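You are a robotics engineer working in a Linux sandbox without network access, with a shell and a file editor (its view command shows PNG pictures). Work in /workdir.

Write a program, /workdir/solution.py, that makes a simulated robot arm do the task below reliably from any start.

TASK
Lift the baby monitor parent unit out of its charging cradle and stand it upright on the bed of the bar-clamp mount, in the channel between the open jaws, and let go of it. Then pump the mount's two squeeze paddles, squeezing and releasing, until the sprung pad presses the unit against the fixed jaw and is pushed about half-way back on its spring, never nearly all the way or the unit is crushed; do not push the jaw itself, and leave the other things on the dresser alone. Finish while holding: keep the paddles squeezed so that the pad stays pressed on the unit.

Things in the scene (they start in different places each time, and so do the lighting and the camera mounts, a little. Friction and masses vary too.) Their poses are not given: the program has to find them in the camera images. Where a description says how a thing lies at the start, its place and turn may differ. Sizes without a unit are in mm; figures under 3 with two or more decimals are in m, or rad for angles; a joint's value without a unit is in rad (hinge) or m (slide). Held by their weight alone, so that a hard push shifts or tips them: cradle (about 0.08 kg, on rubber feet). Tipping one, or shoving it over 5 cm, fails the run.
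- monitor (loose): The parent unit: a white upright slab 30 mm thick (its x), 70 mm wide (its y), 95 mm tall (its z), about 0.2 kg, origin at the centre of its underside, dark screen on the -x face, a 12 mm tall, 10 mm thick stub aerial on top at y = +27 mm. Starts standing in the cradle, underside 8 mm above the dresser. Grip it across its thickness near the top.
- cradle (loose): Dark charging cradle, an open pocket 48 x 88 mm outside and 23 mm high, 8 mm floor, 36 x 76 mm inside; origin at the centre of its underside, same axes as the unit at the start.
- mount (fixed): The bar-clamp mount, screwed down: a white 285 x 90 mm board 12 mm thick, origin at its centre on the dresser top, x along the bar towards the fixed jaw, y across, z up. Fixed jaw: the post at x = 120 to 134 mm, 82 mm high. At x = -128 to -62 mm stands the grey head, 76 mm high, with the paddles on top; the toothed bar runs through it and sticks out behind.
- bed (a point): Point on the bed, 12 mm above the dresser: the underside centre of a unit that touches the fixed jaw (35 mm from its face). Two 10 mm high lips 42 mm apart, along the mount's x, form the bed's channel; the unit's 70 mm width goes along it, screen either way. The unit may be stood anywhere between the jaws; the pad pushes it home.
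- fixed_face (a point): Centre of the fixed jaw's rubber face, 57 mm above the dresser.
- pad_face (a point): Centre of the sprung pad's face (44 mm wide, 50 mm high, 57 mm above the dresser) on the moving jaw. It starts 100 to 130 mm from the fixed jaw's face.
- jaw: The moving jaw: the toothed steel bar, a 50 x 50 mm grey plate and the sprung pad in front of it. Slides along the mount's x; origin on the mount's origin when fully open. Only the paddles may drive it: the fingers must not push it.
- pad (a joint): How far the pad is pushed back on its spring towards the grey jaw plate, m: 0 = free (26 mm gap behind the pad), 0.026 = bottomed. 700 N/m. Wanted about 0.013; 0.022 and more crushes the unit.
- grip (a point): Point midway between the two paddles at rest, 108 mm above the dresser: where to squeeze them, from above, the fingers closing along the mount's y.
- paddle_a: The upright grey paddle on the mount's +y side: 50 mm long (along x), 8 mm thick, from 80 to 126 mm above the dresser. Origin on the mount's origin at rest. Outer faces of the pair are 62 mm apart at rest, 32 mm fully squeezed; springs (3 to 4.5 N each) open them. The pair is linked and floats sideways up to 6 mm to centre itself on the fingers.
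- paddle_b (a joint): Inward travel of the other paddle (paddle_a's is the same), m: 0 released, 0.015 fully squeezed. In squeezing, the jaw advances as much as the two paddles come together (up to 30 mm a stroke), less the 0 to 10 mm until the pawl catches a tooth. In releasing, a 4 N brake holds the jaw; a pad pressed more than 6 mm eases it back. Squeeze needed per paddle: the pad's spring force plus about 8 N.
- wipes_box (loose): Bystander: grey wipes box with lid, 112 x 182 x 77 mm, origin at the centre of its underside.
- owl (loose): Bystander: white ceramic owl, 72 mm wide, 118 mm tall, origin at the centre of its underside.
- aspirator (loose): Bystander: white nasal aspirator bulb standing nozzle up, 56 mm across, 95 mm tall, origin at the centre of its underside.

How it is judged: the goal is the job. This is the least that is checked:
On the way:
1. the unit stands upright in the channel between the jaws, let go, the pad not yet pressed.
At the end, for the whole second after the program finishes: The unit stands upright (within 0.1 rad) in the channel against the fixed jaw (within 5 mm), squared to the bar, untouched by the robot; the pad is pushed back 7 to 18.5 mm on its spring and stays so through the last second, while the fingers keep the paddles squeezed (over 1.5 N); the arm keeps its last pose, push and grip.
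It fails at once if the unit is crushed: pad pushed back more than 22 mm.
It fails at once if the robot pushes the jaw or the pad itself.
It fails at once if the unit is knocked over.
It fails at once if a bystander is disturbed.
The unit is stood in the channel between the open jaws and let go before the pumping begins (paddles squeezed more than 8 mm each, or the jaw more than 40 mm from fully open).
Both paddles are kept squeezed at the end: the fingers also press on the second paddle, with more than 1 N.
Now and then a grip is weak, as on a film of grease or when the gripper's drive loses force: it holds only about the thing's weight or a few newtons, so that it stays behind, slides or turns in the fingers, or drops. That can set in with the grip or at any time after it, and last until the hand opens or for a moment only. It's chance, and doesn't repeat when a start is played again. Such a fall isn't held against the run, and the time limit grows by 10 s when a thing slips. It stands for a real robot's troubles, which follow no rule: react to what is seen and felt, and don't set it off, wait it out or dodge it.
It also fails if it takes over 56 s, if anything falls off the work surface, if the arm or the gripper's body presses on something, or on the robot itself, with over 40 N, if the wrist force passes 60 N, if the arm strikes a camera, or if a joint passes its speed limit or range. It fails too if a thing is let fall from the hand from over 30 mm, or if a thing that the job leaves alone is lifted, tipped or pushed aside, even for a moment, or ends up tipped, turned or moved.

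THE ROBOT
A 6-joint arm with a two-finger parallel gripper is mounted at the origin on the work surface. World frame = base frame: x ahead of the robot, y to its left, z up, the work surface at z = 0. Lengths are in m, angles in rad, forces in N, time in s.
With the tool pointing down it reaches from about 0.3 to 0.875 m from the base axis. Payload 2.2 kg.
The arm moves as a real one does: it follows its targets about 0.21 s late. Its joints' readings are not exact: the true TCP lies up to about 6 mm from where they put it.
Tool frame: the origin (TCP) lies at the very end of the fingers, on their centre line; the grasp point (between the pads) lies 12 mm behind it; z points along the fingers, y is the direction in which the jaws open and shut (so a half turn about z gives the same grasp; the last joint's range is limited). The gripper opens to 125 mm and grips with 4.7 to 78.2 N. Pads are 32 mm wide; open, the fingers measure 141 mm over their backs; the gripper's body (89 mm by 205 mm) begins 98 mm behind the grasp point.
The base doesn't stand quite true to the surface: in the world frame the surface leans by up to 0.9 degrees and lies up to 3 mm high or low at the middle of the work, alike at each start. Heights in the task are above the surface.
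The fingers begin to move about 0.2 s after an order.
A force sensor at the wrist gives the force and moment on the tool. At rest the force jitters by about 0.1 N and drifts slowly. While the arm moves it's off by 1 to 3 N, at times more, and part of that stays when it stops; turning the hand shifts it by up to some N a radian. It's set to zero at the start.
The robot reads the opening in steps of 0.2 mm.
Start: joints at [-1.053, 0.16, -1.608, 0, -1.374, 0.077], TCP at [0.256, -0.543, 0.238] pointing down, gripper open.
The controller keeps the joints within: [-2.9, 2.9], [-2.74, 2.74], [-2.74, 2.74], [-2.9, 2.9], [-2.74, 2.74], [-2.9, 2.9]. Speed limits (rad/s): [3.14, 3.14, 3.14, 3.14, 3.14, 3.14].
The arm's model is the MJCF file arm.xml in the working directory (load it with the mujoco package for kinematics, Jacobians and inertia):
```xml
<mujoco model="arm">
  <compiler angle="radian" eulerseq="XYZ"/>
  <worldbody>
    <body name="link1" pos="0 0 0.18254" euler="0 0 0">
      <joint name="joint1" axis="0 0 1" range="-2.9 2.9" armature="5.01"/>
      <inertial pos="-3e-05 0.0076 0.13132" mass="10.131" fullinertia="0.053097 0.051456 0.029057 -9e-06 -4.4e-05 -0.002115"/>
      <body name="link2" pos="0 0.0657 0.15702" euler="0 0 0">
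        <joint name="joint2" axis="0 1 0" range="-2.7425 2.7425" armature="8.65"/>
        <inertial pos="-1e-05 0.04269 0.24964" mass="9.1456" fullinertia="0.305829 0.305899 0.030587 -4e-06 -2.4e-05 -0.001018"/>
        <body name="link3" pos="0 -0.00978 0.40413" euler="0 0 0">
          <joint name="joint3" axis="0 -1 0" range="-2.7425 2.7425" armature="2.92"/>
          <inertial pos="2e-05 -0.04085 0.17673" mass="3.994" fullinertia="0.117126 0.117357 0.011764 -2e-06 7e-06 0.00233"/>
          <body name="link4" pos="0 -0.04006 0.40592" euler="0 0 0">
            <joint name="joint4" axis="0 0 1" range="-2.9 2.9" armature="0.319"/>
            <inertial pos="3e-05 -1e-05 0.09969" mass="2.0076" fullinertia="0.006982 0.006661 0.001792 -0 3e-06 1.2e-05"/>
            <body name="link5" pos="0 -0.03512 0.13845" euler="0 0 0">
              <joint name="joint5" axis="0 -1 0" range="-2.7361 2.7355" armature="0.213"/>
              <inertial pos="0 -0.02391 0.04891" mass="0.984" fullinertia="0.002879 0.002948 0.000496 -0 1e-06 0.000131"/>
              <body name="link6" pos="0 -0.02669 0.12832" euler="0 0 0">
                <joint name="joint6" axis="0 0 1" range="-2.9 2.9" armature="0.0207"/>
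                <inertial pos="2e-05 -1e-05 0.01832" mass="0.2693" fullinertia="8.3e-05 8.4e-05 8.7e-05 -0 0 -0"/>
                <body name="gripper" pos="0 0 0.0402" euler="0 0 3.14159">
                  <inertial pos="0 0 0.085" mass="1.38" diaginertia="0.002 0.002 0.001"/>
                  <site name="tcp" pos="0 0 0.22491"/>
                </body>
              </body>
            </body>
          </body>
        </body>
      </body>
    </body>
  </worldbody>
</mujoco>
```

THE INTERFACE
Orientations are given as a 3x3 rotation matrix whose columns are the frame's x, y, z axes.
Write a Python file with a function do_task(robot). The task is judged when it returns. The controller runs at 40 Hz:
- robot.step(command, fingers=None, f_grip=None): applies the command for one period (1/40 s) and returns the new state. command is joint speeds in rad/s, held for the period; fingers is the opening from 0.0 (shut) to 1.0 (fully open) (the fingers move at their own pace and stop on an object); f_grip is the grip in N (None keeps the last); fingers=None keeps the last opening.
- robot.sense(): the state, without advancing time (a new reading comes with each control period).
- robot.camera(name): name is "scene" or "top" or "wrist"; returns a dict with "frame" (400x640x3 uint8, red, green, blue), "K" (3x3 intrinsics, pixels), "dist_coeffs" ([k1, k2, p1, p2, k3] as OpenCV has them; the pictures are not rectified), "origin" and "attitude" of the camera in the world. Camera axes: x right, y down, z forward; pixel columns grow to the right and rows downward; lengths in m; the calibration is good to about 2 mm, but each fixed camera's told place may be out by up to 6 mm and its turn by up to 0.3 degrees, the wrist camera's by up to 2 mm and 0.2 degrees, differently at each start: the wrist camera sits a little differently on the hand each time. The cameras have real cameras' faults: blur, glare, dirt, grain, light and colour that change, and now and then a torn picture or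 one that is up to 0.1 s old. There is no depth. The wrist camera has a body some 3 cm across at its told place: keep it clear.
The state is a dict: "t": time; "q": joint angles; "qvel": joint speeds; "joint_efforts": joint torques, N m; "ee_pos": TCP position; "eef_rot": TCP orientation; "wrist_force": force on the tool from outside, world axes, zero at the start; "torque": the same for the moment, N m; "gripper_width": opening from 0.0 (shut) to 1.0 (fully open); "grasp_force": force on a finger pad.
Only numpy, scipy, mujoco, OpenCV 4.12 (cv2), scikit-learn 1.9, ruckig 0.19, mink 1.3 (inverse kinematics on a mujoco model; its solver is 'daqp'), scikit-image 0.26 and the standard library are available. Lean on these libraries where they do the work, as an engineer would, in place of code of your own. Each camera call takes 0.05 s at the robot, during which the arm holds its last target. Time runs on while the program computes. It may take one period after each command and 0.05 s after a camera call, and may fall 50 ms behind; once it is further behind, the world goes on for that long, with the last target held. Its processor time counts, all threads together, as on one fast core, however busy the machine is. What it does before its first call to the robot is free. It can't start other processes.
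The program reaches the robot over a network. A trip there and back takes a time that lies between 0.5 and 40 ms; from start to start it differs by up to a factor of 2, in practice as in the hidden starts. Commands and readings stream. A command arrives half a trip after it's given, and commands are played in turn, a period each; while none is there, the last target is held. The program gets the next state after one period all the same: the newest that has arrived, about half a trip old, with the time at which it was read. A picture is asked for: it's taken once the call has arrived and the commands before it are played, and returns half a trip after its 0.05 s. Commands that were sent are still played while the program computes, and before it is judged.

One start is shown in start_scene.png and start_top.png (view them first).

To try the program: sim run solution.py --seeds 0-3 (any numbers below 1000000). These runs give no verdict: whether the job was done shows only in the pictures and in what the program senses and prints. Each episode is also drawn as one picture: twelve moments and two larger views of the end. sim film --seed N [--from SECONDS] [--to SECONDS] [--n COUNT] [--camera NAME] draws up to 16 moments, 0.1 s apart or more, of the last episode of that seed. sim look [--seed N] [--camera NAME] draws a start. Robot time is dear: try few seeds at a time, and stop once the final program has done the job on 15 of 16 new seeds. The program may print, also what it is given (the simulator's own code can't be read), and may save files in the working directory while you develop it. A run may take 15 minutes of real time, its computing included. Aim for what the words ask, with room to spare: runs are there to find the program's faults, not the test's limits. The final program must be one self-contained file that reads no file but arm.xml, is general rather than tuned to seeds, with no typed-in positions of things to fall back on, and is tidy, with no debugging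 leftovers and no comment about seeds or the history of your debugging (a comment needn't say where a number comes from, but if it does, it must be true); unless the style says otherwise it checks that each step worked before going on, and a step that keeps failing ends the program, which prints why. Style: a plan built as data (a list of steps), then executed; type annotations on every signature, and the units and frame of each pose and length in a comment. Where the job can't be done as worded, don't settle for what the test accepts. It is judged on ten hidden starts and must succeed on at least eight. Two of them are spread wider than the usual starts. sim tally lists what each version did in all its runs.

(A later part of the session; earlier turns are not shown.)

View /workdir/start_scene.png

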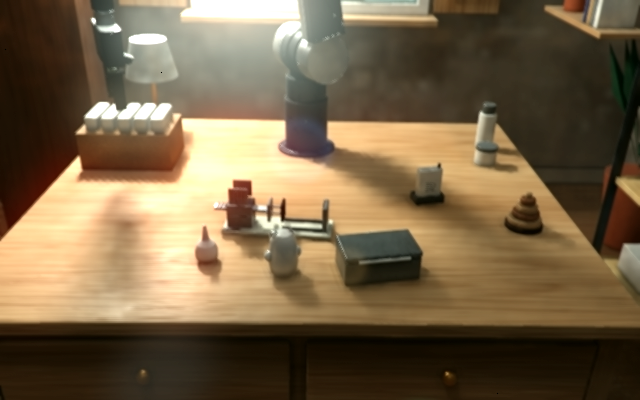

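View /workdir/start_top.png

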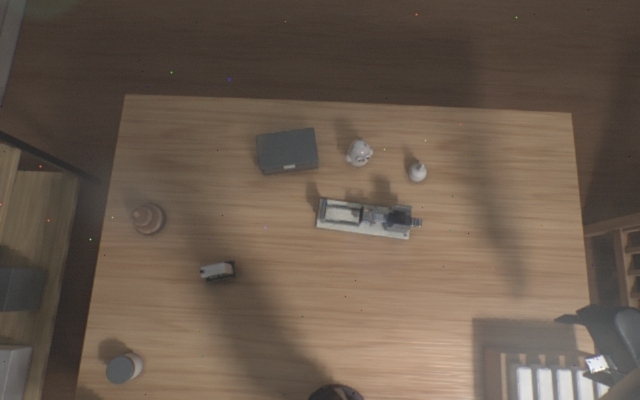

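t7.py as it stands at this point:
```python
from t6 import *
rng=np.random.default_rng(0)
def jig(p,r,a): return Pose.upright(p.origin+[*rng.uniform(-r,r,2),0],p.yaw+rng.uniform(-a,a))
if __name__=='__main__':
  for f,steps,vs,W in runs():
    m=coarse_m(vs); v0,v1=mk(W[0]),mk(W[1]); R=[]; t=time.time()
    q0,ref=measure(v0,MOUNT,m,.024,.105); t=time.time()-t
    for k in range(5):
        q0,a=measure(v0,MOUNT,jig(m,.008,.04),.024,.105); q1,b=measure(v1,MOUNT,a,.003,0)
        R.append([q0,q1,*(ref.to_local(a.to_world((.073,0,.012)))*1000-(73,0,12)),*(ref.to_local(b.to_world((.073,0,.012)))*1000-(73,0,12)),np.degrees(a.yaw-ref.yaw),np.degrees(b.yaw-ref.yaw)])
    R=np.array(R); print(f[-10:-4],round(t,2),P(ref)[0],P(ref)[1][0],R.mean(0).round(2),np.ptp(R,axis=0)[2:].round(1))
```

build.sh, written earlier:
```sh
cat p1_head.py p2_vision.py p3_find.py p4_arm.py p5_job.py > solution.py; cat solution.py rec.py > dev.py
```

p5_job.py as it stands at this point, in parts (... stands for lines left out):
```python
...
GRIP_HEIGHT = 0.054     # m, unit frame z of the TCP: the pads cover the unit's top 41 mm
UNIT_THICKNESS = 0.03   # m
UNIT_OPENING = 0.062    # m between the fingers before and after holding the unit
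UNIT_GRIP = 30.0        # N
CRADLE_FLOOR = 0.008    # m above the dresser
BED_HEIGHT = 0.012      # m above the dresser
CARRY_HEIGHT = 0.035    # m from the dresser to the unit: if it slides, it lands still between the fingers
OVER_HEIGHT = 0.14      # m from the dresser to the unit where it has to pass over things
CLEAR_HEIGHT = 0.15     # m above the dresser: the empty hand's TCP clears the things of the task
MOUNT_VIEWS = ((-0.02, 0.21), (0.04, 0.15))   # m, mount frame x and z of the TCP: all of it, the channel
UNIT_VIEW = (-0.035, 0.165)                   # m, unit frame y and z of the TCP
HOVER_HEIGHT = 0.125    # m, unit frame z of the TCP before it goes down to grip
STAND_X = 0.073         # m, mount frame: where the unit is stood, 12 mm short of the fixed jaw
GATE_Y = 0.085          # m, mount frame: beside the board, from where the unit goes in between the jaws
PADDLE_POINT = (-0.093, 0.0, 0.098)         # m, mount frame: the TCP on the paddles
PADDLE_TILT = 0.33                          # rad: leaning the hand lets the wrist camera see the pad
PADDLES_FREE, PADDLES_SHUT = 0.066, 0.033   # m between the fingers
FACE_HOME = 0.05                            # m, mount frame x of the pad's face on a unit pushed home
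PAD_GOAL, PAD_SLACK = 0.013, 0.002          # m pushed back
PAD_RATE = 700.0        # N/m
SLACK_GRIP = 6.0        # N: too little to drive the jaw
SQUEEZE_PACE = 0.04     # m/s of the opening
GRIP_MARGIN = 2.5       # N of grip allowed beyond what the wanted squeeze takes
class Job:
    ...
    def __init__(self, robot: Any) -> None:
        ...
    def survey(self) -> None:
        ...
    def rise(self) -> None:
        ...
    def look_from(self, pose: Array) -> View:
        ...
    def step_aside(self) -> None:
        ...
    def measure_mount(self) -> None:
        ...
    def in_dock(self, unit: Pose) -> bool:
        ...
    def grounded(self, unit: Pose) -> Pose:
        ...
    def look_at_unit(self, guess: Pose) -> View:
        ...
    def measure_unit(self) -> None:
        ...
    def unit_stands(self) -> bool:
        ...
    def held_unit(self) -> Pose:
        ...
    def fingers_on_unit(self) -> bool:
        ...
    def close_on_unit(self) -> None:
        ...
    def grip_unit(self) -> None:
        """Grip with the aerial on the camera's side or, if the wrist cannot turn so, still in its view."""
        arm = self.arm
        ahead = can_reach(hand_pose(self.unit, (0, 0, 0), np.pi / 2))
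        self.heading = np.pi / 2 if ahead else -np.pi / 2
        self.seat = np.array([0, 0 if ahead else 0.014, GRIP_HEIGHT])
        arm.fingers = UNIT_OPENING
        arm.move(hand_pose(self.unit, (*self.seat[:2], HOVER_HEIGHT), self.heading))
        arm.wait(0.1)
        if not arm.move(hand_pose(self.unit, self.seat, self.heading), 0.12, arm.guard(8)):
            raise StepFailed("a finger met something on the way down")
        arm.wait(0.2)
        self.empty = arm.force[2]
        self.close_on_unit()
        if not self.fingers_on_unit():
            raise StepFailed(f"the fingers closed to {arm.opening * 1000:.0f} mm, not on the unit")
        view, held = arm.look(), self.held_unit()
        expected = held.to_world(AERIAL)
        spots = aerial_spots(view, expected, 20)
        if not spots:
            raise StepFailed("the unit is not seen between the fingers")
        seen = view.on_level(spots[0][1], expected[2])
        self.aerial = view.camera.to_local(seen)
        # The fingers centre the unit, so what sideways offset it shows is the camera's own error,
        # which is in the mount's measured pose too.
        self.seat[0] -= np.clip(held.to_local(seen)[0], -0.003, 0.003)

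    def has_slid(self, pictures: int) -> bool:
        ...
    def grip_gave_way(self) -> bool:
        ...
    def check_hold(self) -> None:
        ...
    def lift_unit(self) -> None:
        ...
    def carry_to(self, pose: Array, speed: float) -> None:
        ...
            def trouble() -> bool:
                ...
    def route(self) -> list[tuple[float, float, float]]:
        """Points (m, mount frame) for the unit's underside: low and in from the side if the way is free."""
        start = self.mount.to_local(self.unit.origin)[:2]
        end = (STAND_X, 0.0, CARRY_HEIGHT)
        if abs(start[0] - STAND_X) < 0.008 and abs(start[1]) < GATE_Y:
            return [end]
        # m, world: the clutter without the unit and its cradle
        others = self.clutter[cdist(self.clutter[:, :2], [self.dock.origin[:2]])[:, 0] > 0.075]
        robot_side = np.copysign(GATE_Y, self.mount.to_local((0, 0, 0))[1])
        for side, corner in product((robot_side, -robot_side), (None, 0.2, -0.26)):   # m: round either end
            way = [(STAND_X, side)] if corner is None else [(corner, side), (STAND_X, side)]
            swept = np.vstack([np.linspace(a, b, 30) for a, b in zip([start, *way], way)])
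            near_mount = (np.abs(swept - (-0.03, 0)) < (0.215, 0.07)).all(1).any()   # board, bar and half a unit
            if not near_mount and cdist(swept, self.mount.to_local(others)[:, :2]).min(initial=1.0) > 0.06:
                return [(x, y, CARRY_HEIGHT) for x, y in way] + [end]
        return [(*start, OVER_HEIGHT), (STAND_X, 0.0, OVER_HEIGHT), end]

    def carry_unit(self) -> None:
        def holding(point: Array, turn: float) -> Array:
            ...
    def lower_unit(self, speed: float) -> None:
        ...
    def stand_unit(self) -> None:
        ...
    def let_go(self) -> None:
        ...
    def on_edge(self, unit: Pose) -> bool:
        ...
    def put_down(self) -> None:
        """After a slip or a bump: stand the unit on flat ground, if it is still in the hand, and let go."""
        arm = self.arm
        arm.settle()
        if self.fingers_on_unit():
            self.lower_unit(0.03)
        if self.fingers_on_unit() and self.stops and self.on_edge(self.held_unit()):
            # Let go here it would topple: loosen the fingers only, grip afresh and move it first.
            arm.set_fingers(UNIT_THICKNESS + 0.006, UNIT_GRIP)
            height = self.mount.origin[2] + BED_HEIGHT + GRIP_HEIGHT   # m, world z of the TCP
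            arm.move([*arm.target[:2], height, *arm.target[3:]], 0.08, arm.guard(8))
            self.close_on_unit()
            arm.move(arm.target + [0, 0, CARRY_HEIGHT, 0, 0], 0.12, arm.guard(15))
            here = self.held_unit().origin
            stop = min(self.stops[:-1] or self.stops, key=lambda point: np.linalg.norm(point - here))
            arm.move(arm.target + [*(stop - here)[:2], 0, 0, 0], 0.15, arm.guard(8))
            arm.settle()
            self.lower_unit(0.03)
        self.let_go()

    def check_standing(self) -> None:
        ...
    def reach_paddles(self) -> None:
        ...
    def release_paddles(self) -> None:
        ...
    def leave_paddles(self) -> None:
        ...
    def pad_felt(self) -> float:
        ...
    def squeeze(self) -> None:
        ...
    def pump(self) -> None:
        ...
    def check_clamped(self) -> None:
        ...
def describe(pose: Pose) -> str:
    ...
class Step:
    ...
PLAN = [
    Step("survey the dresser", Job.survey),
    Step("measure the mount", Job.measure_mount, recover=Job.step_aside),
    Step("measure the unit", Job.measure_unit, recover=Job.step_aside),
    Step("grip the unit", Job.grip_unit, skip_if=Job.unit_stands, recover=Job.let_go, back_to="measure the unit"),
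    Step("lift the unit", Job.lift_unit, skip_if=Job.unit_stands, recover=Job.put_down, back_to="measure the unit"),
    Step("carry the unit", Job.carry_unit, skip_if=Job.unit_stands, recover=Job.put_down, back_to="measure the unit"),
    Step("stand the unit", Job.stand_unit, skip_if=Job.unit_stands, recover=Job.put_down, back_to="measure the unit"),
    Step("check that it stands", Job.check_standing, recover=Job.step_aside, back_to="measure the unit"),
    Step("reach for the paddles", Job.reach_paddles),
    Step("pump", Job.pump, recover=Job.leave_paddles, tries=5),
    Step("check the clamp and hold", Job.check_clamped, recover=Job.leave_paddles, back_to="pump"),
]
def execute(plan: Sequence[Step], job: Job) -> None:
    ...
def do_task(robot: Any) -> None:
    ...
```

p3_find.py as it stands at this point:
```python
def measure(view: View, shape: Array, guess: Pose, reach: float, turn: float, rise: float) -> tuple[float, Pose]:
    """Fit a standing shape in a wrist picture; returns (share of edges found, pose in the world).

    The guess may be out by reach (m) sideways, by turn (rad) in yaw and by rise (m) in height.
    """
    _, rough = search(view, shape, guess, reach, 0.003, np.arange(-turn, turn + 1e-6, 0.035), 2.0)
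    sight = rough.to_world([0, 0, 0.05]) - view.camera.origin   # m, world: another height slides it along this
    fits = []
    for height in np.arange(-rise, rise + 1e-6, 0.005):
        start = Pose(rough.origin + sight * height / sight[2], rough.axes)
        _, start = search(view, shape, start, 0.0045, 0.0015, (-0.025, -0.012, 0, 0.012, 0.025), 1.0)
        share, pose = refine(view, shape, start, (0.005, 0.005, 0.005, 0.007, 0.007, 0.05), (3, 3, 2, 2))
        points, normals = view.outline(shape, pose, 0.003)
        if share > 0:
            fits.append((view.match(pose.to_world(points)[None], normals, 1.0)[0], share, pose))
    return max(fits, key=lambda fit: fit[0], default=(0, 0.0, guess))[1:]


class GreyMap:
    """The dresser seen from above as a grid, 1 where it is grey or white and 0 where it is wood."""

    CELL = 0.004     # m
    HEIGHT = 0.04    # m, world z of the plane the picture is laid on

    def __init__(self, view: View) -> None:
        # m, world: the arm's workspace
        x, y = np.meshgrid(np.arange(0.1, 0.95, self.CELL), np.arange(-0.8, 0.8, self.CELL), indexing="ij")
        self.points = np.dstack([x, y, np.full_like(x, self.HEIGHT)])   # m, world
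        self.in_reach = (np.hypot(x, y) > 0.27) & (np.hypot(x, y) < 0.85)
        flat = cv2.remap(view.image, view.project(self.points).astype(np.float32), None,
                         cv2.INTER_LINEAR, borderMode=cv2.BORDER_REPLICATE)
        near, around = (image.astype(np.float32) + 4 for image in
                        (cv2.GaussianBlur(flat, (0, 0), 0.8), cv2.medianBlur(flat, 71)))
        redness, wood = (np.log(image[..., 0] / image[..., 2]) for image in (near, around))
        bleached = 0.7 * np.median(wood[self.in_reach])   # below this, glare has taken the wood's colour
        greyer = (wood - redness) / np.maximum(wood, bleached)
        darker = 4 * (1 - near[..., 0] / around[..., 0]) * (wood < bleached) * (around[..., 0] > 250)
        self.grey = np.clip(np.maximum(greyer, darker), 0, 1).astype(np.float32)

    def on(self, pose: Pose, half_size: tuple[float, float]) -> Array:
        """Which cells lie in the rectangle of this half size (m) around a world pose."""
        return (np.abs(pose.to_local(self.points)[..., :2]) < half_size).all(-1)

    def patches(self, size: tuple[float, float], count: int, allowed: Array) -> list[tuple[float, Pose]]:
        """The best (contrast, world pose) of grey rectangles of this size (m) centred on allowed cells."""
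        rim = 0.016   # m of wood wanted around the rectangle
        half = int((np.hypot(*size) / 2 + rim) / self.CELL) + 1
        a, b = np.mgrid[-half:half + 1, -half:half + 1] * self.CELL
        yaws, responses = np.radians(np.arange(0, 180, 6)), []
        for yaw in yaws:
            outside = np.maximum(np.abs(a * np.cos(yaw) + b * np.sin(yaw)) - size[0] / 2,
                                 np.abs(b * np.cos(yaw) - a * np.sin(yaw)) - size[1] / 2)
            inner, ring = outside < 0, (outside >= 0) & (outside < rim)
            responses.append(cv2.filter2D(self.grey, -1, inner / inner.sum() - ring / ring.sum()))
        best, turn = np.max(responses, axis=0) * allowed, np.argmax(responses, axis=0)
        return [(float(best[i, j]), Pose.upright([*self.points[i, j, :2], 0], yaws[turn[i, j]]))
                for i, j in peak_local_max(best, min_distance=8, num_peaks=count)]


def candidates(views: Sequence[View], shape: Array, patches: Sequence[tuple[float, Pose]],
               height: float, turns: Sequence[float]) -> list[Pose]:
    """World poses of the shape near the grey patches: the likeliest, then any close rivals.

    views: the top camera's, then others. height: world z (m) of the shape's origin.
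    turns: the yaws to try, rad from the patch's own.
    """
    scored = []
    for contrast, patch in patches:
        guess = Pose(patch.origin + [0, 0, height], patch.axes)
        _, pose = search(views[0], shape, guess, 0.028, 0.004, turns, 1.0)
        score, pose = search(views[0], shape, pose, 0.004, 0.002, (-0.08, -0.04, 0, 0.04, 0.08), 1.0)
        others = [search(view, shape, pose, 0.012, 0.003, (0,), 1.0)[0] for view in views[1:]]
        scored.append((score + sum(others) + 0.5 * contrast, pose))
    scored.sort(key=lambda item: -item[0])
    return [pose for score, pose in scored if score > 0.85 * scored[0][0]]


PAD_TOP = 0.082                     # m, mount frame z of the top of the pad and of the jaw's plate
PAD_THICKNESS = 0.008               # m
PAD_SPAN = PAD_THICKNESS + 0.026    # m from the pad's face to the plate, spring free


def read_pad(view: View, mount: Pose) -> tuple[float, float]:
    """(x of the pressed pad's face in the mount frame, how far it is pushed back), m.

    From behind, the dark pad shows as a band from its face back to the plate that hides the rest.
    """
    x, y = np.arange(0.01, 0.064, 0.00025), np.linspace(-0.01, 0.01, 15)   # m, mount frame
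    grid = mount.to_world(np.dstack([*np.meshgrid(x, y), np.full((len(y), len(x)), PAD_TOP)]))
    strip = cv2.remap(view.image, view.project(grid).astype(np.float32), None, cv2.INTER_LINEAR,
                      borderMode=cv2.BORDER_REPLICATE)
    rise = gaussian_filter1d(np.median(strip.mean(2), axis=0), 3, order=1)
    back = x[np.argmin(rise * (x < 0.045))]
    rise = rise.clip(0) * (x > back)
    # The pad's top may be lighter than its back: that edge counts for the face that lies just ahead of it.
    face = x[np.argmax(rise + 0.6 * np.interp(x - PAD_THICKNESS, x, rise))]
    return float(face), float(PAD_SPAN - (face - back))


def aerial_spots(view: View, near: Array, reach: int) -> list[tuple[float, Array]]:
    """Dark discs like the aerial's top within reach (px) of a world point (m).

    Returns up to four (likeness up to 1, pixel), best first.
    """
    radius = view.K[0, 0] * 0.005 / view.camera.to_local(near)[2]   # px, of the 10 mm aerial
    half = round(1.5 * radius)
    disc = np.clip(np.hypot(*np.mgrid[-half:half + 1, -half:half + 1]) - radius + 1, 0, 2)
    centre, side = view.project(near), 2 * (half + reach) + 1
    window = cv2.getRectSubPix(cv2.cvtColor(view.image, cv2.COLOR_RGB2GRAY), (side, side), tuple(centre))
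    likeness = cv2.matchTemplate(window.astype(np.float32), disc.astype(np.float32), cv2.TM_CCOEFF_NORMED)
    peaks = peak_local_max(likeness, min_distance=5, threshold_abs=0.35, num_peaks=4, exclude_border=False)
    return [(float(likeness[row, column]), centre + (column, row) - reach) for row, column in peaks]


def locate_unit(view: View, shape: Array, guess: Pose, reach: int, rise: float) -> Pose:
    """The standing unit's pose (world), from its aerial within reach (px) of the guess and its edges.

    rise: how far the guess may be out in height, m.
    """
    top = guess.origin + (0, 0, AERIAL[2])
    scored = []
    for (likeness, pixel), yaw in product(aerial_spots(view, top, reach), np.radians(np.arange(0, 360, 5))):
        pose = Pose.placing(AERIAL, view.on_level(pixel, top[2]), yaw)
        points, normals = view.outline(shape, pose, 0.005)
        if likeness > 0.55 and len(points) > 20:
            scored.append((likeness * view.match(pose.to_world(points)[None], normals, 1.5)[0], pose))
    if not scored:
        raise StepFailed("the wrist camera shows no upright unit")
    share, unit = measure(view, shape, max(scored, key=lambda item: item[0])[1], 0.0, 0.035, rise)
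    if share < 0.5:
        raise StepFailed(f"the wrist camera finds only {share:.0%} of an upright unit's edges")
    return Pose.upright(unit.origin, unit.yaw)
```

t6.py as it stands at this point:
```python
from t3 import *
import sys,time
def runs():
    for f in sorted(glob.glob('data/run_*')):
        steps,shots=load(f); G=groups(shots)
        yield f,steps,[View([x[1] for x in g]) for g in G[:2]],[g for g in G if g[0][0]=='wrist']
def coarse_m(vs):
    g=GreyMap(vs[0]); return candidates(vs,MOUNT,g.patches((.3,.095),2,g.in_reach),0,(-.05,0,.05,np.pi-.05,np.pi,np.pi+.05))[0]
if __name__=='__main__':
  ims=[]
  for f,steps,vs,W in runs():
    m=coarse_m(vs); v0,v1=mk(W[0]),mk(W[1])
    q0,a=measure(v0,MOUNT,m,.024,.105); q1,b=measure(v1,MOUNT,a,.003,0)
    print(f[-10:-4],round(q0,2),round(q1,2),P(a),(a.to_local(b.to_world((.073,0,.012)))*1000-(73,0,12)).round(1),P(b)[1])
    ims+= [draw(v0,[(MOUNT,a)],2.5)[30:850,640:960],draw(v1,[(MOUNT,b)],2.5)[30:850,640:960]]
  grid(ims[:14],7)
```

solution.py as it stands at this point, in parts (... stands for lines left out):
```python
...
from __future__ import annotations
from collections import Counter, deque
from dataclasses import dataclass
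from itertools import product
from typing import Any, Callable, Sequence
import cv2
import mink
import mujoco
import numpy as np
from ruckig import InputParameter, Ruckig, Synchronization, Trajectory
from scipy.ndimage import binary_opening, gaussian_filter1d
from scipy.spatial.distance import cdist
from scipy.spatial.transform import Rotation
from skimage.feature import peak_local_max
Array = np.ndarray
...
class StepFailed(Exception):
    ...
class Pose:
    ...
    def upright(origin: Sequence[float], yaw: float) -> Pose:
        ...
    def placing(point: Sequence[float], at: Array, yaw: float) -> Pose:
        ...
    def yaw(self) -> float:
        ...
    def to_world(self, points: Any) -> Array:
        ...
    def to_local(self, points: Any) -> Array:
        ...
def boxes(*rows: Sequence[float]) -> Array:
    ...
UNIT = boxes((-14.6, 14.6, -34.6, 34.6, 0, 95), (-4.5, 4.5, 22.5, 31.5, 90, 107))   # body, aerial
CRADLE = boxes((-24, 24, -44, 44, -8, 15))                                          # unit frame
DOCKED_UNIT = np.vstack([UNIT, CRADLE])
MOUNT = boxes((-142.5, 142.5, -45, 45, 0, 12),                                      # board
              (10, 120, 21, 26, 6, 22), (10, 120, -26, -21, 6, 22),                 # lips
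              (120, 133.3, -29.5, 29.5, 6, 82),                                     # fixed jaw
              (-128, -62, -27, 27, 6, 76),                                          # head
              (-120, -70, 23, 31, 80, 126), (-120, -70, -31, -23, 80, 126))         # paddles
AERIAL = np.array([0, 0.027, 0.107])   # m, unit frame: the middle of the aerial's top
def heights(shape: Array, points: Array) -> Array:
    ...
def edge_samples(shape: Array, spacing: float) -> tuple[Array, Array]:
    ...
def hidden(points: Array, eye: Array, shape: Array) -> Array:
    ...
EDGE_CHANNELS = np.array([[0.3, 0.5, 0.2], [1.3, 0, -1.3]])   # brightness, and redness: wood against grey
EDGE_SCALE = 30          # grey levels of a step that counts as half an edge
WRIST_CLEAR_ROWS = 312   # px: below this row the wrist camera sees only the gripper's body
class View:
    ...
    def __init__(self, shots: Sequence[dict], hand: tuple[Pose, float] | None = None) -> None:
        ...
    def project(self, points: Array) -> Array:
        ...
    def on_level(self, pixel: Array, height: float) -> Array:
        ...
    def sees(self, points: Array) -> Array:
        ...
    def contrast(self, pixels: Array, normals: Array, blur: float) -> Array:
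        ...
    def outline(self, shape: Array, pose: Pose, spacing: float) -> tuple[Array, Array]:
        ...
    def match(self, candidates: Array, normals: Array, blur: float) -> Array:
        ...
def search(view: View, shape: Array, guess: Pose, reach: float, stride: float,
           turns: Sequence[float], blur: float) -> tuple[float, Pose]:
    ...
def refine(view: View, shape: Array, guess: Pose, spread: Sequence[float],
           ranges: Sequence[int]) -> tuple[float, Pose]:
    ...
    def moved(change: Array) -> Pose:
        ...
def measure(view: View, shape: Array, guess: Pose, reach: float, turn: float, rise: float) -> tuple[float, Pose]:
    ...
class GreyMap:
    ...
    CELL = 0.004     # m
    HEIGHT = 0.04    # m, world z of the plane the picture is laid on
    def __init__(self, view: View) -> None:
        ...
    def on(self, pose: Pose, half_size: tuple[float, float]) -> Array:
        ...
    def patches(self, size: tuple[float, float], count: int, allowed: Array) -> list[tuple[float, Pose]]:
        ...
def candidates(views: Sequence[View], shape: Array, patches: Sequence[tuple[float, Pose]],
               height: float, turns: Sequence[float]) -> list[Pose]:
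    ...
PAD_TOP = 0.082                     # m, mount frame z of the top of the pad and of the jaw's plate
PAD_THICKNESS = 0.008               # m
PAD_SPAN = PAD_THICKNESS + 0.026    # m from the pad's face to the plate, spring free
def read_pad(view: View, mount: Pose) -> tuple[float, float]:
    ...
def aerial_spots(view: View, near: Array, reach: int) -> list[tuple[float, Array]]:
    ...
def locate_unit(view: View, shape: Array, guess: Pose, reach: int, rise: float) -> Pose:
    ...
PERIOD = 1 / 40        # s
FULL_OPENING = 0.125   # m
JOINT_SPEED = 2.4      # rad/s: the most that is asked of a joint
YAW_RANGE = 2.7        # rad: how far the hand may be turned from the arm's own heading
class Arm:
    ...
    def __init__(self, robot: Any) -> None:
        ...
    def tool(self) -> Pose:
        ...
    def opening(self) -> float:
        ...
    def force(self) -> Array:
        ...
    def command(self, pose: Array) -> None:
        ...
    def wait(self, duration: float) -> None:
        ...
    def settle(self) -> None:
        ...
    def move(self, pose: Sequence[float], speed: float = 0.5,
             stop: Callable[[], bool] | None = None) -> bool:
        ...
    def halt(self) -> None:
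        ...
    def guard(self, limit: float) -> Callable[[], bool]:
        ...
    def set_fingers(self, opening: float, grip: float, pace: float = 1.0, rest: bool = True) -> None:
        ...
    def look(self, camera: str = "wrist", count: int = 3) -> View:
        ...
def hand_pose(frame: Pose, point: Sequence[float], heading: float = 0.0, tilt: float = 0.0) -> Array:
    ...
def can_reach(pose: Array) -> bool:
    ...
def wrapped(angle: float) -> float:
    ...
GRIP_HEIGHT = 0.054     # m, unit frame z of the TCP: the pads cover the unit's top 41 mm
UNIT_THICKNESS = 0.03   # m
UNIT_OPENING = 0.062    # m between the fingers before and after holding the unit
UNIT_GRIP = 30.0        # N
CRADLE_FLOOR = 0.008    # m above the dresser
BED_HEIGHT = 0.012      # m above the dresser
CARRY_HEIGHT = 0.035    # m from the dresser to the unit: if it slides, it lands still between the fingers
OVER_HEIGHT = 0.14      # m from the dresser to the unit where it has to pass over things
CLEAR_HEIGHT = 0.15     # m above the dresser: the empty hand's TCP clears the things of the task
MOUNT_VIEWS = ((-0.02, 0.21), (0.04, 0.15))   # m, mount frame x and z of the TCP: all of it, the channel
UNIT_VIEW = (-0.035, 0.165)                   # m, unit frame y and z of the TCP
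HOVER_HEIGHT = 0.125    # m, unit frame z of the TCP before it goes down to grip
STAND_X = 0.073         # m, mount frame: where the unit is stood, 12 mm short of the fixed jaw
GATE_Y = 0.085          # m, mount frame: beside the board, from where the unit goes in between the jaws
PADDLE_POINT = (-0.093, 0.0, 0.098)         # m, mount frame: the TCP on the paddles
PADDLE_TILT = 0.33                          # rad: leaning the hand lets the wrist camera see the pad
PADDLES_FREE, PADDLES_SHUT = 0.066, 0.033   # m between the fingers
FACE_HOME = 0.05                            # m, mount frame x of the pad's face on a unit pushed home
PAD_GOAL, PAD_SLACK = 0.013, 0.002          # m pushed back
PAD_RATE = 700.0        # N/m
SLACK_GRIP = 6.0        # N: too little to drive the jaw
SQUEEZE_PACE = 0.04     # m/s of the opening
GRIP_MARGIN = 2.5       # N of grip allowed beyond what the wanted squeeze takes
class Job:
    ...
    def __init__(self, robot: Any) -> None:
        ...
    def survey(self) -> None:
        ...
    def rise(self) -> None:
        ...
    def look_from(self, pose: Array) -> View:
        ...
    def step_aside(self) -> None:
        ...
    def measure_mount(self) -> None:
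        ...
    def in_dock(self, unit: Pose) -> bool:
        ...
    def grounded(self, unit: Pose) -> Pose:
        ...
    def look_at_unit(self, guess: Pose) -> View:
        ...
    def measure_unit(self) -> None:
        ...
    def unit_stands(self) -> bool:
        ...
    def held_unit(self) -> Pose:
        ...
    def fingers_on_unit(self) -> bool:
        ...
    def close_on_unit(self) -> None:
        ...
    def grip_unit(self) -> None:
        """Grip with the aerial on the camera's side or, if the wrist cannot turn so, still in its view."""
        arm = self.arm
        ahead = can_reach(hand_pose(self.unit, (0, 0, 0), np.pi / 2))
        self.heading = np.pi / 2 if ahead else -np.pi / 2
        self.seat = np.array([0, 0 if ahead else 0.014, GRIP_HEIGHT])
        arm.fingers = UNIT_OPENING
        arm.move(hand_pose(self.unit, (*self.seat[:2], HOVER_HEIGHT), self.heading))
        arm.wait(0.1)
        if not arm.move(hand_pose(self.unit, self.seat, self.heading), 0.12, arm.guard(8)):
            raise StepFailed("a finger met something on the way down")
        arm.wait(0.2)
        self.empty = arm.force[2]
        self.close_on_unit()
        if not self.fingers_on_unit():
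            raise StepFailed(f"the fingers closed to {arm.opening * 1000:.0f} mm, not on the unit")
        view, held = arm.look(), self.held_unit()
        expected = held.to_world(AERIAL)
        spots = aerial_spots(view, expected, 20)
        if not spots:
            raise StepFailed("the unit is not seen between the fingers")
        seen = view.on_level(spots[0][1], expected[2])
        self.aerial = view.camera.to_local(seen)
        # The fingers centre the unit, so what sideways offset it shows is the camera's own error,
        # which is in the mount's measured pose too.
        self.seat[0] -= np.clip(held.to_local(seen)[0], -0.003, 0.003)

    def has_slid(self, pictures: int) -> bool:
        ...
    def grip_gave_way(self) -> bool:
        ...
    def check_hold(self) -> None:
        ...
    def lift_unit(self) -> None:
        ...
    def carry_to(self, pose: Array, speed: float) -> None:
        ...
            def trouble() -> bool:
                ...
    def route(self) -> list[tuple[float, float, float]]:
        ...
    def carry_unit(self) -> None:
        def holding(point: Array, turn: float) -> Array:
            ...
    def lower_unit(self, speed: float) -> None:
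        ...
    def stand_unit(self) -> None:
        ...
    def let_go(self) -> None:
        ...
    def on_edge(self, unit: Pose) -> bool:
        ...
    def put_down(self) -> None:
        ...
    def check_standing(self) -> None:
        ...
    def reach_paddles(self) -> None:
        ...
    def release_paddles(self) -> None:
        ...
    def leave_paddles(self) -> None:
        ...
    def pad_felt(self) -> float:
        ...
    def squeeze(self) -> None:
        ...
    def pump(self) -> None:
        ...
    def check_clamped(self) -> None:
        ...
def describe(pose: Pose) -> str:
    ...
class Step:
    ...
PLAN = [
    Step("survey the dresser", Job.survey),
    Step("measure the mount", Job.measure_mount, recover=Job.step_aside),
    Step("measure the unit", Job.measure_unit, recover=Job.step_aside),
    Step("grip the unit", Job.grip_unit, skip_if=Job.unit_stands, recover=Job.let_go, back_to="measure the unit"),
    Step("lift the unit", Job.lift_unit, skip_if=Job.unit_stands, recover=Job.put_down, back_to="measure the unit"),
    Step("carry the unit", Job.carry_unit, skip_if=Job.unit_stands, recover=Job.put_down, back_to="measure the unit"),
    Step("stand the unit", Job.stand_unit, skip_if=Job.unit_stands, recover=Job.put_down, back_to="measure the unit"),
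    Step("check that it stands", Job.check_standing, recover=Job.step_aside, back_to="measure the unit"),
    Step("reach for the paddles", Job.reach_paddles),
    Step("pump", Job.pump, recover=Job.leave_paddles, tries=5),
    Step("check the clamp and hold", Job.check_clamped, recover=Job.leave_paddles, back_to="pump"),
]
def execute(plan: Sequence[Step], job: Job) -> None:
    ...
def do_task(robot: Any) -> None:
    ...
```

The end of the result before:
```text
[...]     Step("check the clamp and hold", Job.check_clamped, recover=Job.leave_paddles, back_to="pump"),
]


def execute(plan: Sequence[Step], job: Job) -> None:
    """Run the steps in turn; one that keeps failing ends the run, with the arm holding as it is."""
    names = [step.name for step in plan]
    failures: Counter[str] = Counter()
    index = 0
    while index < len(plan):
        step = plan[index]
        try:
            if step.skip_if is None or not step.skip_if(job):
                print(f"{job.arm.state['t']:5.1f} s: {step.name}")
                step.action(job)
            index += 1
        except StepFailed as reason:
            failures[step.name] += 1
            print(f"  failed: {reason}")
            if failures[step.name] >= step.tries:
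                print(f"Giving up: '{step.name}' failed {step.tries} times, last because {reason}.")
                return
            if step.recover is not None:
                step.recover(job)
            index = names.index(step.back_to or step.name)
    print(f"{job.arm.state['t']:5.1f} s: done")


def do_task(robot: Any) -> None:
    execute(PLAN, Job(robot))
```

```bash
cd /workdir; sed -i 's/# Let go here it would topple: loosen/# If let go here it would topple: loosen/' p5_job.py; sh build.sh
sed -e 's/ahead = can_reach(hand_pose(self.unit, (0, 0, 0), np.pi \/ 2))/ahead = False/' -e 's/min(initial=1.0) > 0.06/min(initial=1.0) > 9/' dev.py > f5.py; diff dev.py f5.py | grep -c '^>' ; sim run f5.py --seeds 21
```

```text
2
seed 21: ran (34.95 s, 2.49 s of it while the program computed)
  peaks (forces smoothed over 0.04 s; joint_speed as a share of its limit): {'wrist_N': 10.81, 'joint_speed': 0.74}
  printed:
      0.0 s: survey the dresser
      1.7 s: measure the mount
      mount at [533.2, -118.5, -6.0] mm, yaw 78.4 deg
      6.1 s: measure the unit
      unit at [547.4, 253.6, 0.8] mm, yaw 8.1 deg
      8.2 s: grip the unit
     13.2 s: lift the unit
     14.1 s: carry the unit
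     18.5 s: stand the unit
     21.0 s: check that it stands
      unit at [543.3, -72.3, 6.0] mm, yaw -12.5 deg
     23.9 s: reach for the paddles
     28.4 s: pump
      squeezed to 33.2 mm with 8.4 N
      squeezed to 33.2 mm with 10.9 N
      squeezed to 42.6 mm with 17.2 N
     33.4 s: check the clamp and hold
      pad pushed back 12.7 mm by feel, 13.0 mm by sight
     33.6 s: done
    data/run_1799215479541.pkl
seed 21 drawn, picture: /workdir/pics/film_36_21.png
1 run
```

```bash
cd /workdir; python show.py data/run_1799215479541.pkl 8 29
```

View /workdir/m.png

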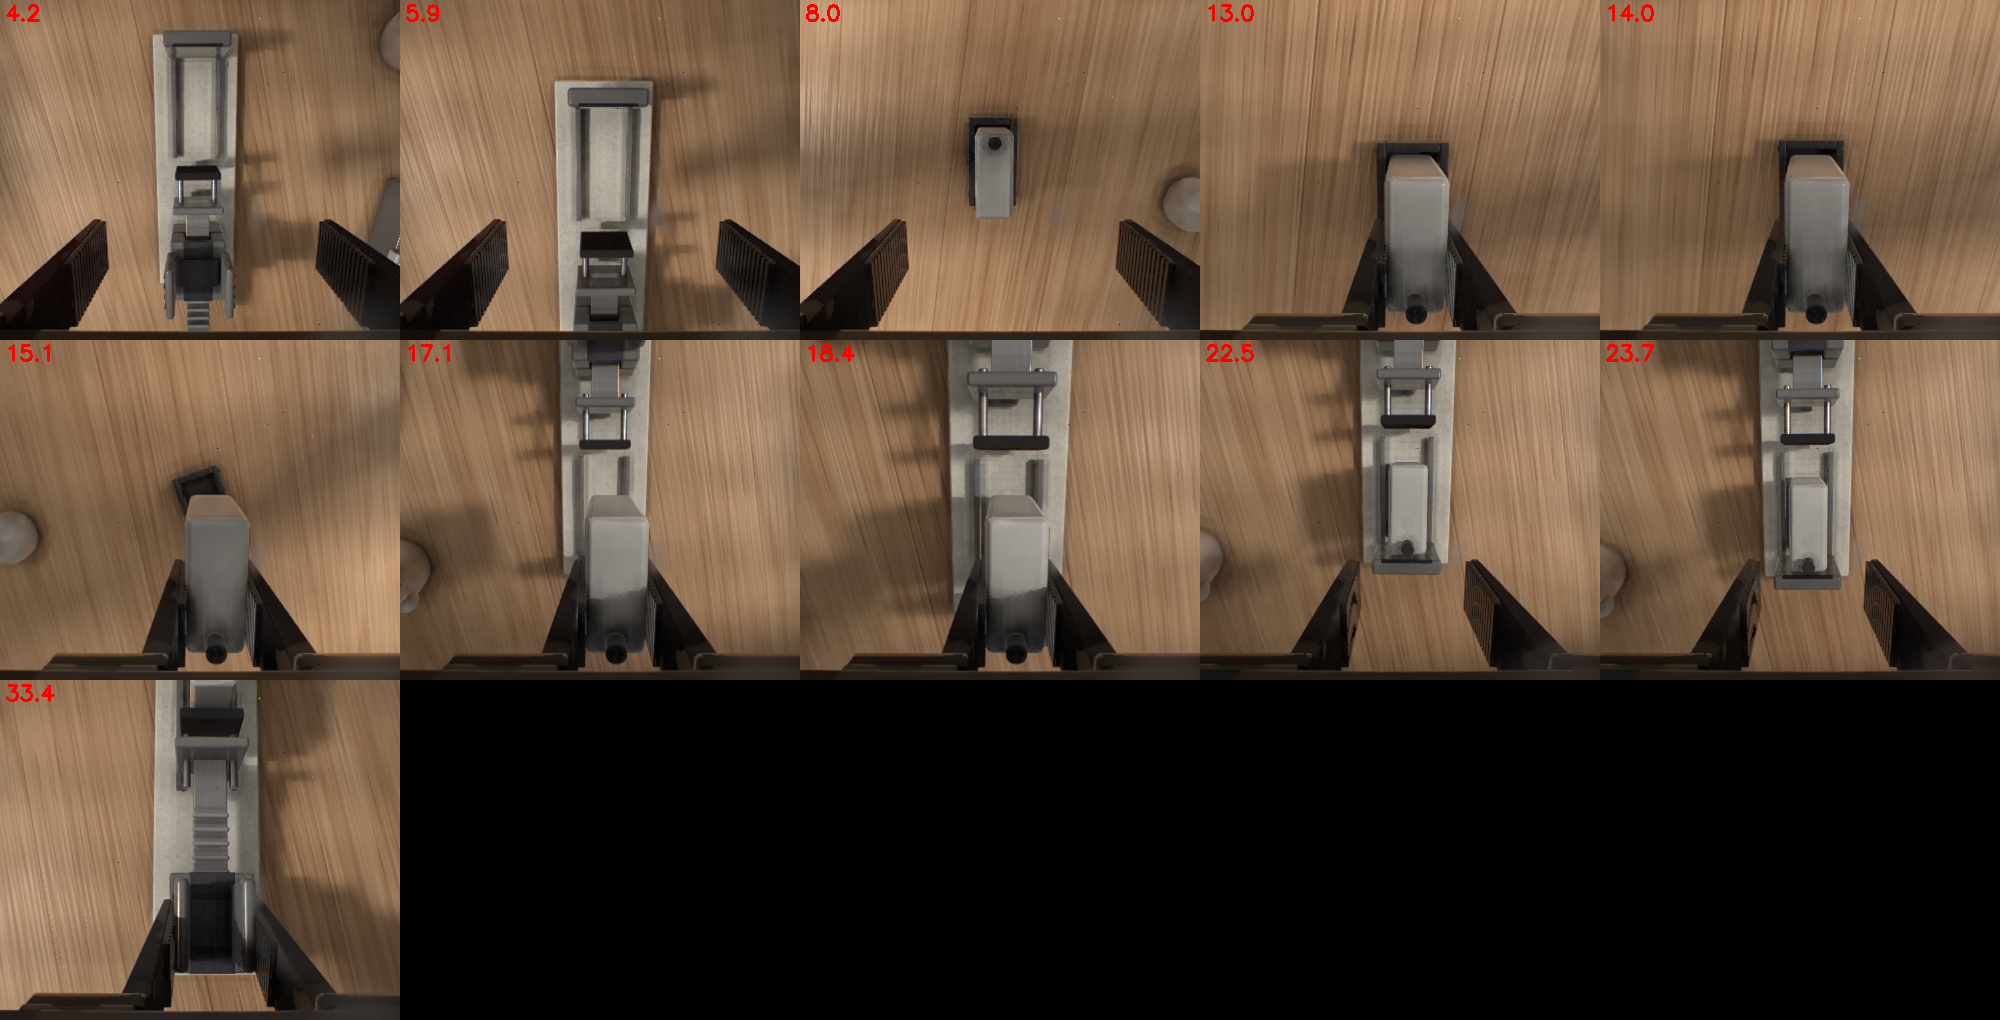

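```bash
cd /workdir; cat > t13.py <<'E'
from t7 import *
steps,shots=load('data/run_1799215479541.pkl'); W=[g for g in groups(shots) if g[0][0]=='wrist']
m=Pose.upright([.5332,-.1185,-.006],np.radians(78.4)); ims=[]
for i,x,r in ((8,.073,200),(9,.06,60)):
    v=mk(W[i]); g=Pose.upright(m.to_world((x,0,.012)),m.yaw-np.pi/2)
    print([(round(l,2),p.round(),(m.to_local(v.on_level(p,.113))*1000).round()) for l,p in aerial_spots(v,g.origin+(0,0,.107),r)])
    u=locate_unit(v,UNIT,g,r,0); print(m.to_local(u.origin), measure(v,UNIT,u,0,.035,0)[0],measure(v,UNIT,Pose.upright(m.to_world((.073,0,.012)),g.yaw),0,.035,0)[0])
    ims.append(draw(v,[(UNIT,u)],4)[200:1100,1050:1600])
grid(ims,2)
E
python t13.py
```

View /workdir/m.png

```text
[(0.74, array([347., 104.]), array([ 24.,  11., 119.])), (0.71, array([328., 183.]), array([ 80.,  -1., 119.])), (0.67, array([244., 218.]), array([107., -64., 119.])), (0.66, array([348.,  81.]), array([  9.,  12., 119.]))]
[ 0.05541784 -0.00109203  0.01206217] 0.6617647058823529 0.8356164383561644
[(0.74, array([347., 119.]), array([ 20.,  12., 119.])), (0.67, array([328., 201.]), array([ 80.,  -1., 119.])), (0.67, array([347., 136.]), array([ 32.,  12., 119.])), (0.62, array([303., 203.]), array([ 81., -20., 119.]))]
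[ 0.04753925 -0.00061847  0.01177407] 0.7058823529411765 0.810126582278481
```

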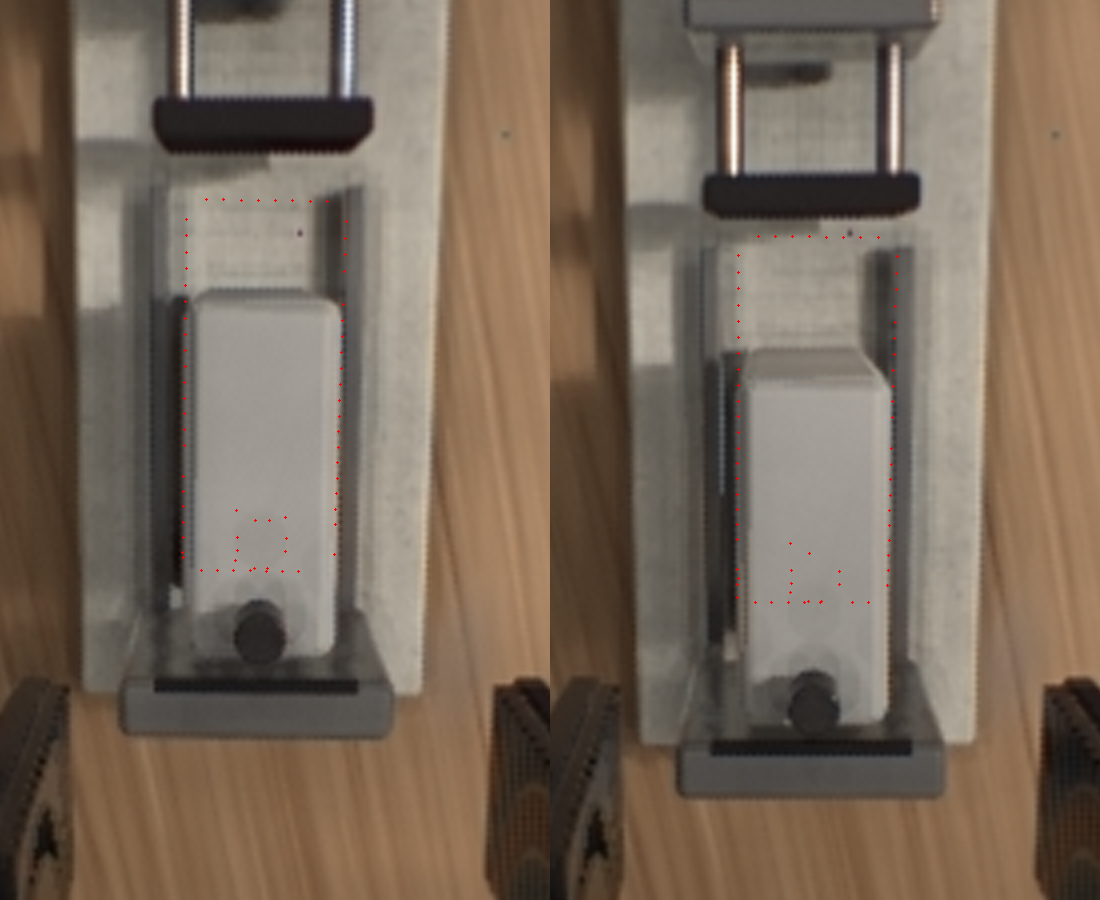

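```bash
cd /workdir; python - <<'E'
s=open('p3_find.py').read()
old=s[s.index("    disc = np.clip"):s.index("    peaks = peak_local_max(likeness")]
s=s.replace(old,'''    disc = np.clip((np.hypot(*np.mgrid[-half:half + 1, -half:half + 1]) - radius + 1) / 2, 0, 1).astype(np.float32)
    centre, side = view.project(near), 2 * (half + reach) + 1
    grey = cv2.cvtColor(view.image, cv2.COLOR_RGB2GRAY).astype(np.float32)
    window = cv2.getRectSubPix(grey, (side, side), tuple(centre))
    darkness = cv2.matchTemplate(window, disc, cv2.TM_CCOEFF) / (disc.var() * disc.size)   # grey levels
    likeness = cv2.matchTemplate(window, disc, cv2.TM_CCOEFF_NORMED) * np.clip(darkness / 35, 0, 1)
''').replace("num_peaks=4, exclude","num_peaks=6, exclude").replace("up to four","up to six")
open('p3_find.py','w').write(s)
s=open('p5_job.py').read().replace("UNIT_VIEW = (-0.035, 0.165)  ","UNIT_VIEW = (-0.06, 0.165)   "); open('p5_job.py','w').write(s)
E
sh build.sh; python t13.py 2>&1 | cut -c1-400 | tail -4; cat > t14.py <<'E'
from t7 import *
for f in sorted(glob.glob('data/run_*'))[1:-1]:
    steps,shots=load(f); W=[g for g in groups(shots) if g[0][0]=='wrist']; out=[];hand=[]
    for k,w in enumerate(W[2:]):
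        v=mk(w); tool=v.hand[0]
        if w[0][2]['grasp_force']>25:
            sp=aerial_spots(v,tool.to_world((.027,0,-.053)),30); hand.append(round(sp[0][0],2) if sp else None)
        elif tool.origin[2]>.15:
            g=Pose.upright(tool.to_world((.035,0,0))*[1,1,0]+[0,0,tool.origin[2]-.165],tool.yaw-np.pi/2)
            u=locate_unit(v,DOCKED_UNIT if k==0 else UNIT,g,80 if k==0 else 200,.015 if k==0 else 0)
            out.append(((g.to_local(u.origin)*1000).round().astype(int).tolist()[:2],round(np.degrees(wrapped(u.yaw-g.yaw))),round(aerial_spots(v,u.to_world(AERIAL),4)[0][0],2)))
    print(f[-10:-4],out,min(hand))
E
python t14.py
```

```text
    u=locate_unit(v,UNIT,g,r,0); print(m.to_local(u.origin), measure(v,UNIT,u,0,.035,0)[0],measure(v,UNIT,Pose.upright(m.to_world((.073,0,.012)),g.yaw),0,.035,0)[0])
  File "/workdir/solution.py", line 366, in locate_unit
    raise StepFailed(f"the wrist camera finds only {share:.0%} of an upright unit's edges")
solution.StepFailed: the wrist camera finds only 48% of an upright unit's edges
304628 [([-8, -2], 1, 0.96), ([0, 0], 0, 0.95)] 0.85
305117 [([1, -13], 0, 0.9), ([-1, 2], 0, 0.85)] 0.76
415812 [([-2, -1], 2, 0.83), ([1, 0], 0, 0.82)] 0.89
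417029 [([-1, -3], 2, 0.96), ([0, 2], 1, 0.96)] 0.91
420350 [([-5, 3], 1, 0.84), ([1, 1], 0, 0.86)] 0.69
422696 [([-4, 0], 1, 0.94), ([0, 3], 0, 0.94)] 0.89
672586 [([-5, -5], 1, 0.97), ([-1, 0], -1, 0.92)] 0.91
677151 [([-7, -1], 1, 0.95), ([0, 0], 0, 0.96)] 0.9
678927 [([-6, -3], -2, 0.95), ([-1, -1], -1, 0.91), ([-1, 0], 0, 0.93), ([0, 1], 0, 0.93)] 0.84
681380 [([-8, -7], -1, 0.87), ([0, 2], -1, 0.9)] 0.71
712985 [([2, -3], 0, 0.92), ([-1, 1], -2, 0.95)] 0.86
714533 [([-13, 0], 2, 0.86), ([-1, 1], -1, 0.85)] 0.65
715258 [([-3, -5], -2, 0.86), ([0, 1], 0, 0.83)] 0.68
715505 [([1, -9], 0, 0.87), ([-1, 1], -1, 0.86)] 0.74
074154 [([-7, -4], -1, 0.79), ([-2, 1], 0, 0.8), ([0, 1], -1, 0.79)] 0.67
133796 [([6, 0], -1, 0.82), ([-14, -6], -1, 0.82), ([-1, 0], 1, 0.86), ([1, -1], 0, 0.83), ([-1, 2], 0, 0.88)] 0.71
225881 [([7, -1], -1, 0.86), ([0, -1], 0, 0.84), ([-1, 1], 0, 0.87)] 0.64
265571 [([-2, -5], 0, 0.87), ([-2, 1], -1, 0.86), ([-2, 0], 0, 0.82), ([-1, 1], 0, 0.82)] 0.71
303783 [([-13, -1], 1, 0.88), ([0, -6], 0, 0.95), ([-1, 1], -1, 0.95)] 0.77
330914 [([-3, 2], 1, 0.95), ([-1, 2], 0, 0.96)] 0.89
```

```bash
cd /workdir; sed -e 's/ahead = can_reach(hand_pose(self.unit, (0, 0, 0), np.pi \/ 2))/ahead = False/' -e 's/min(initial=1.0) > 0.06/min(initial=1.0) > 9/' dev.py > f5.py; sim run f5.py --seeds 21 | grep -v "squeezed"
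```

```text
seed 21: ran (34.16 s, 2.48 s of it while the program computed)
  peaks (forces smoothed over 0.04 s; joint_speed as a share of its limit): {'wrist_N': 11.25, 'joint_speed': 0.72}
  printed:
      0.0 s: survey the dresser
      1.7 s: measure the mount
      mount at [533.3, -118.6, -6.0] mm, yaw 78.5 deg
      6.1 s: measure the unit
      unit at [547.2, 254.0, 2.0] mm, yaw 8.3 deg
      8.0 s: grip the unit
     13.3 s: lift the unit
     14.1 s: carry the unit
     18.5 s: stand the unit
     20.9 s: check that it stands
      unit at [548.9, -48.2, 6.0] mm, yaw -11.6 deg
     22.8 s: reach for the paddles
     27.5 s: pump
     32.6 s: check the clamp and hold
      pad pushed back 12.8 mm by feel, 13.2 mm by sight
     32.8 s: done
    data/run_1799215605677.pkl
seed 21 drawn, picture: /workdir/pics/film_37_21.png
1 run
```

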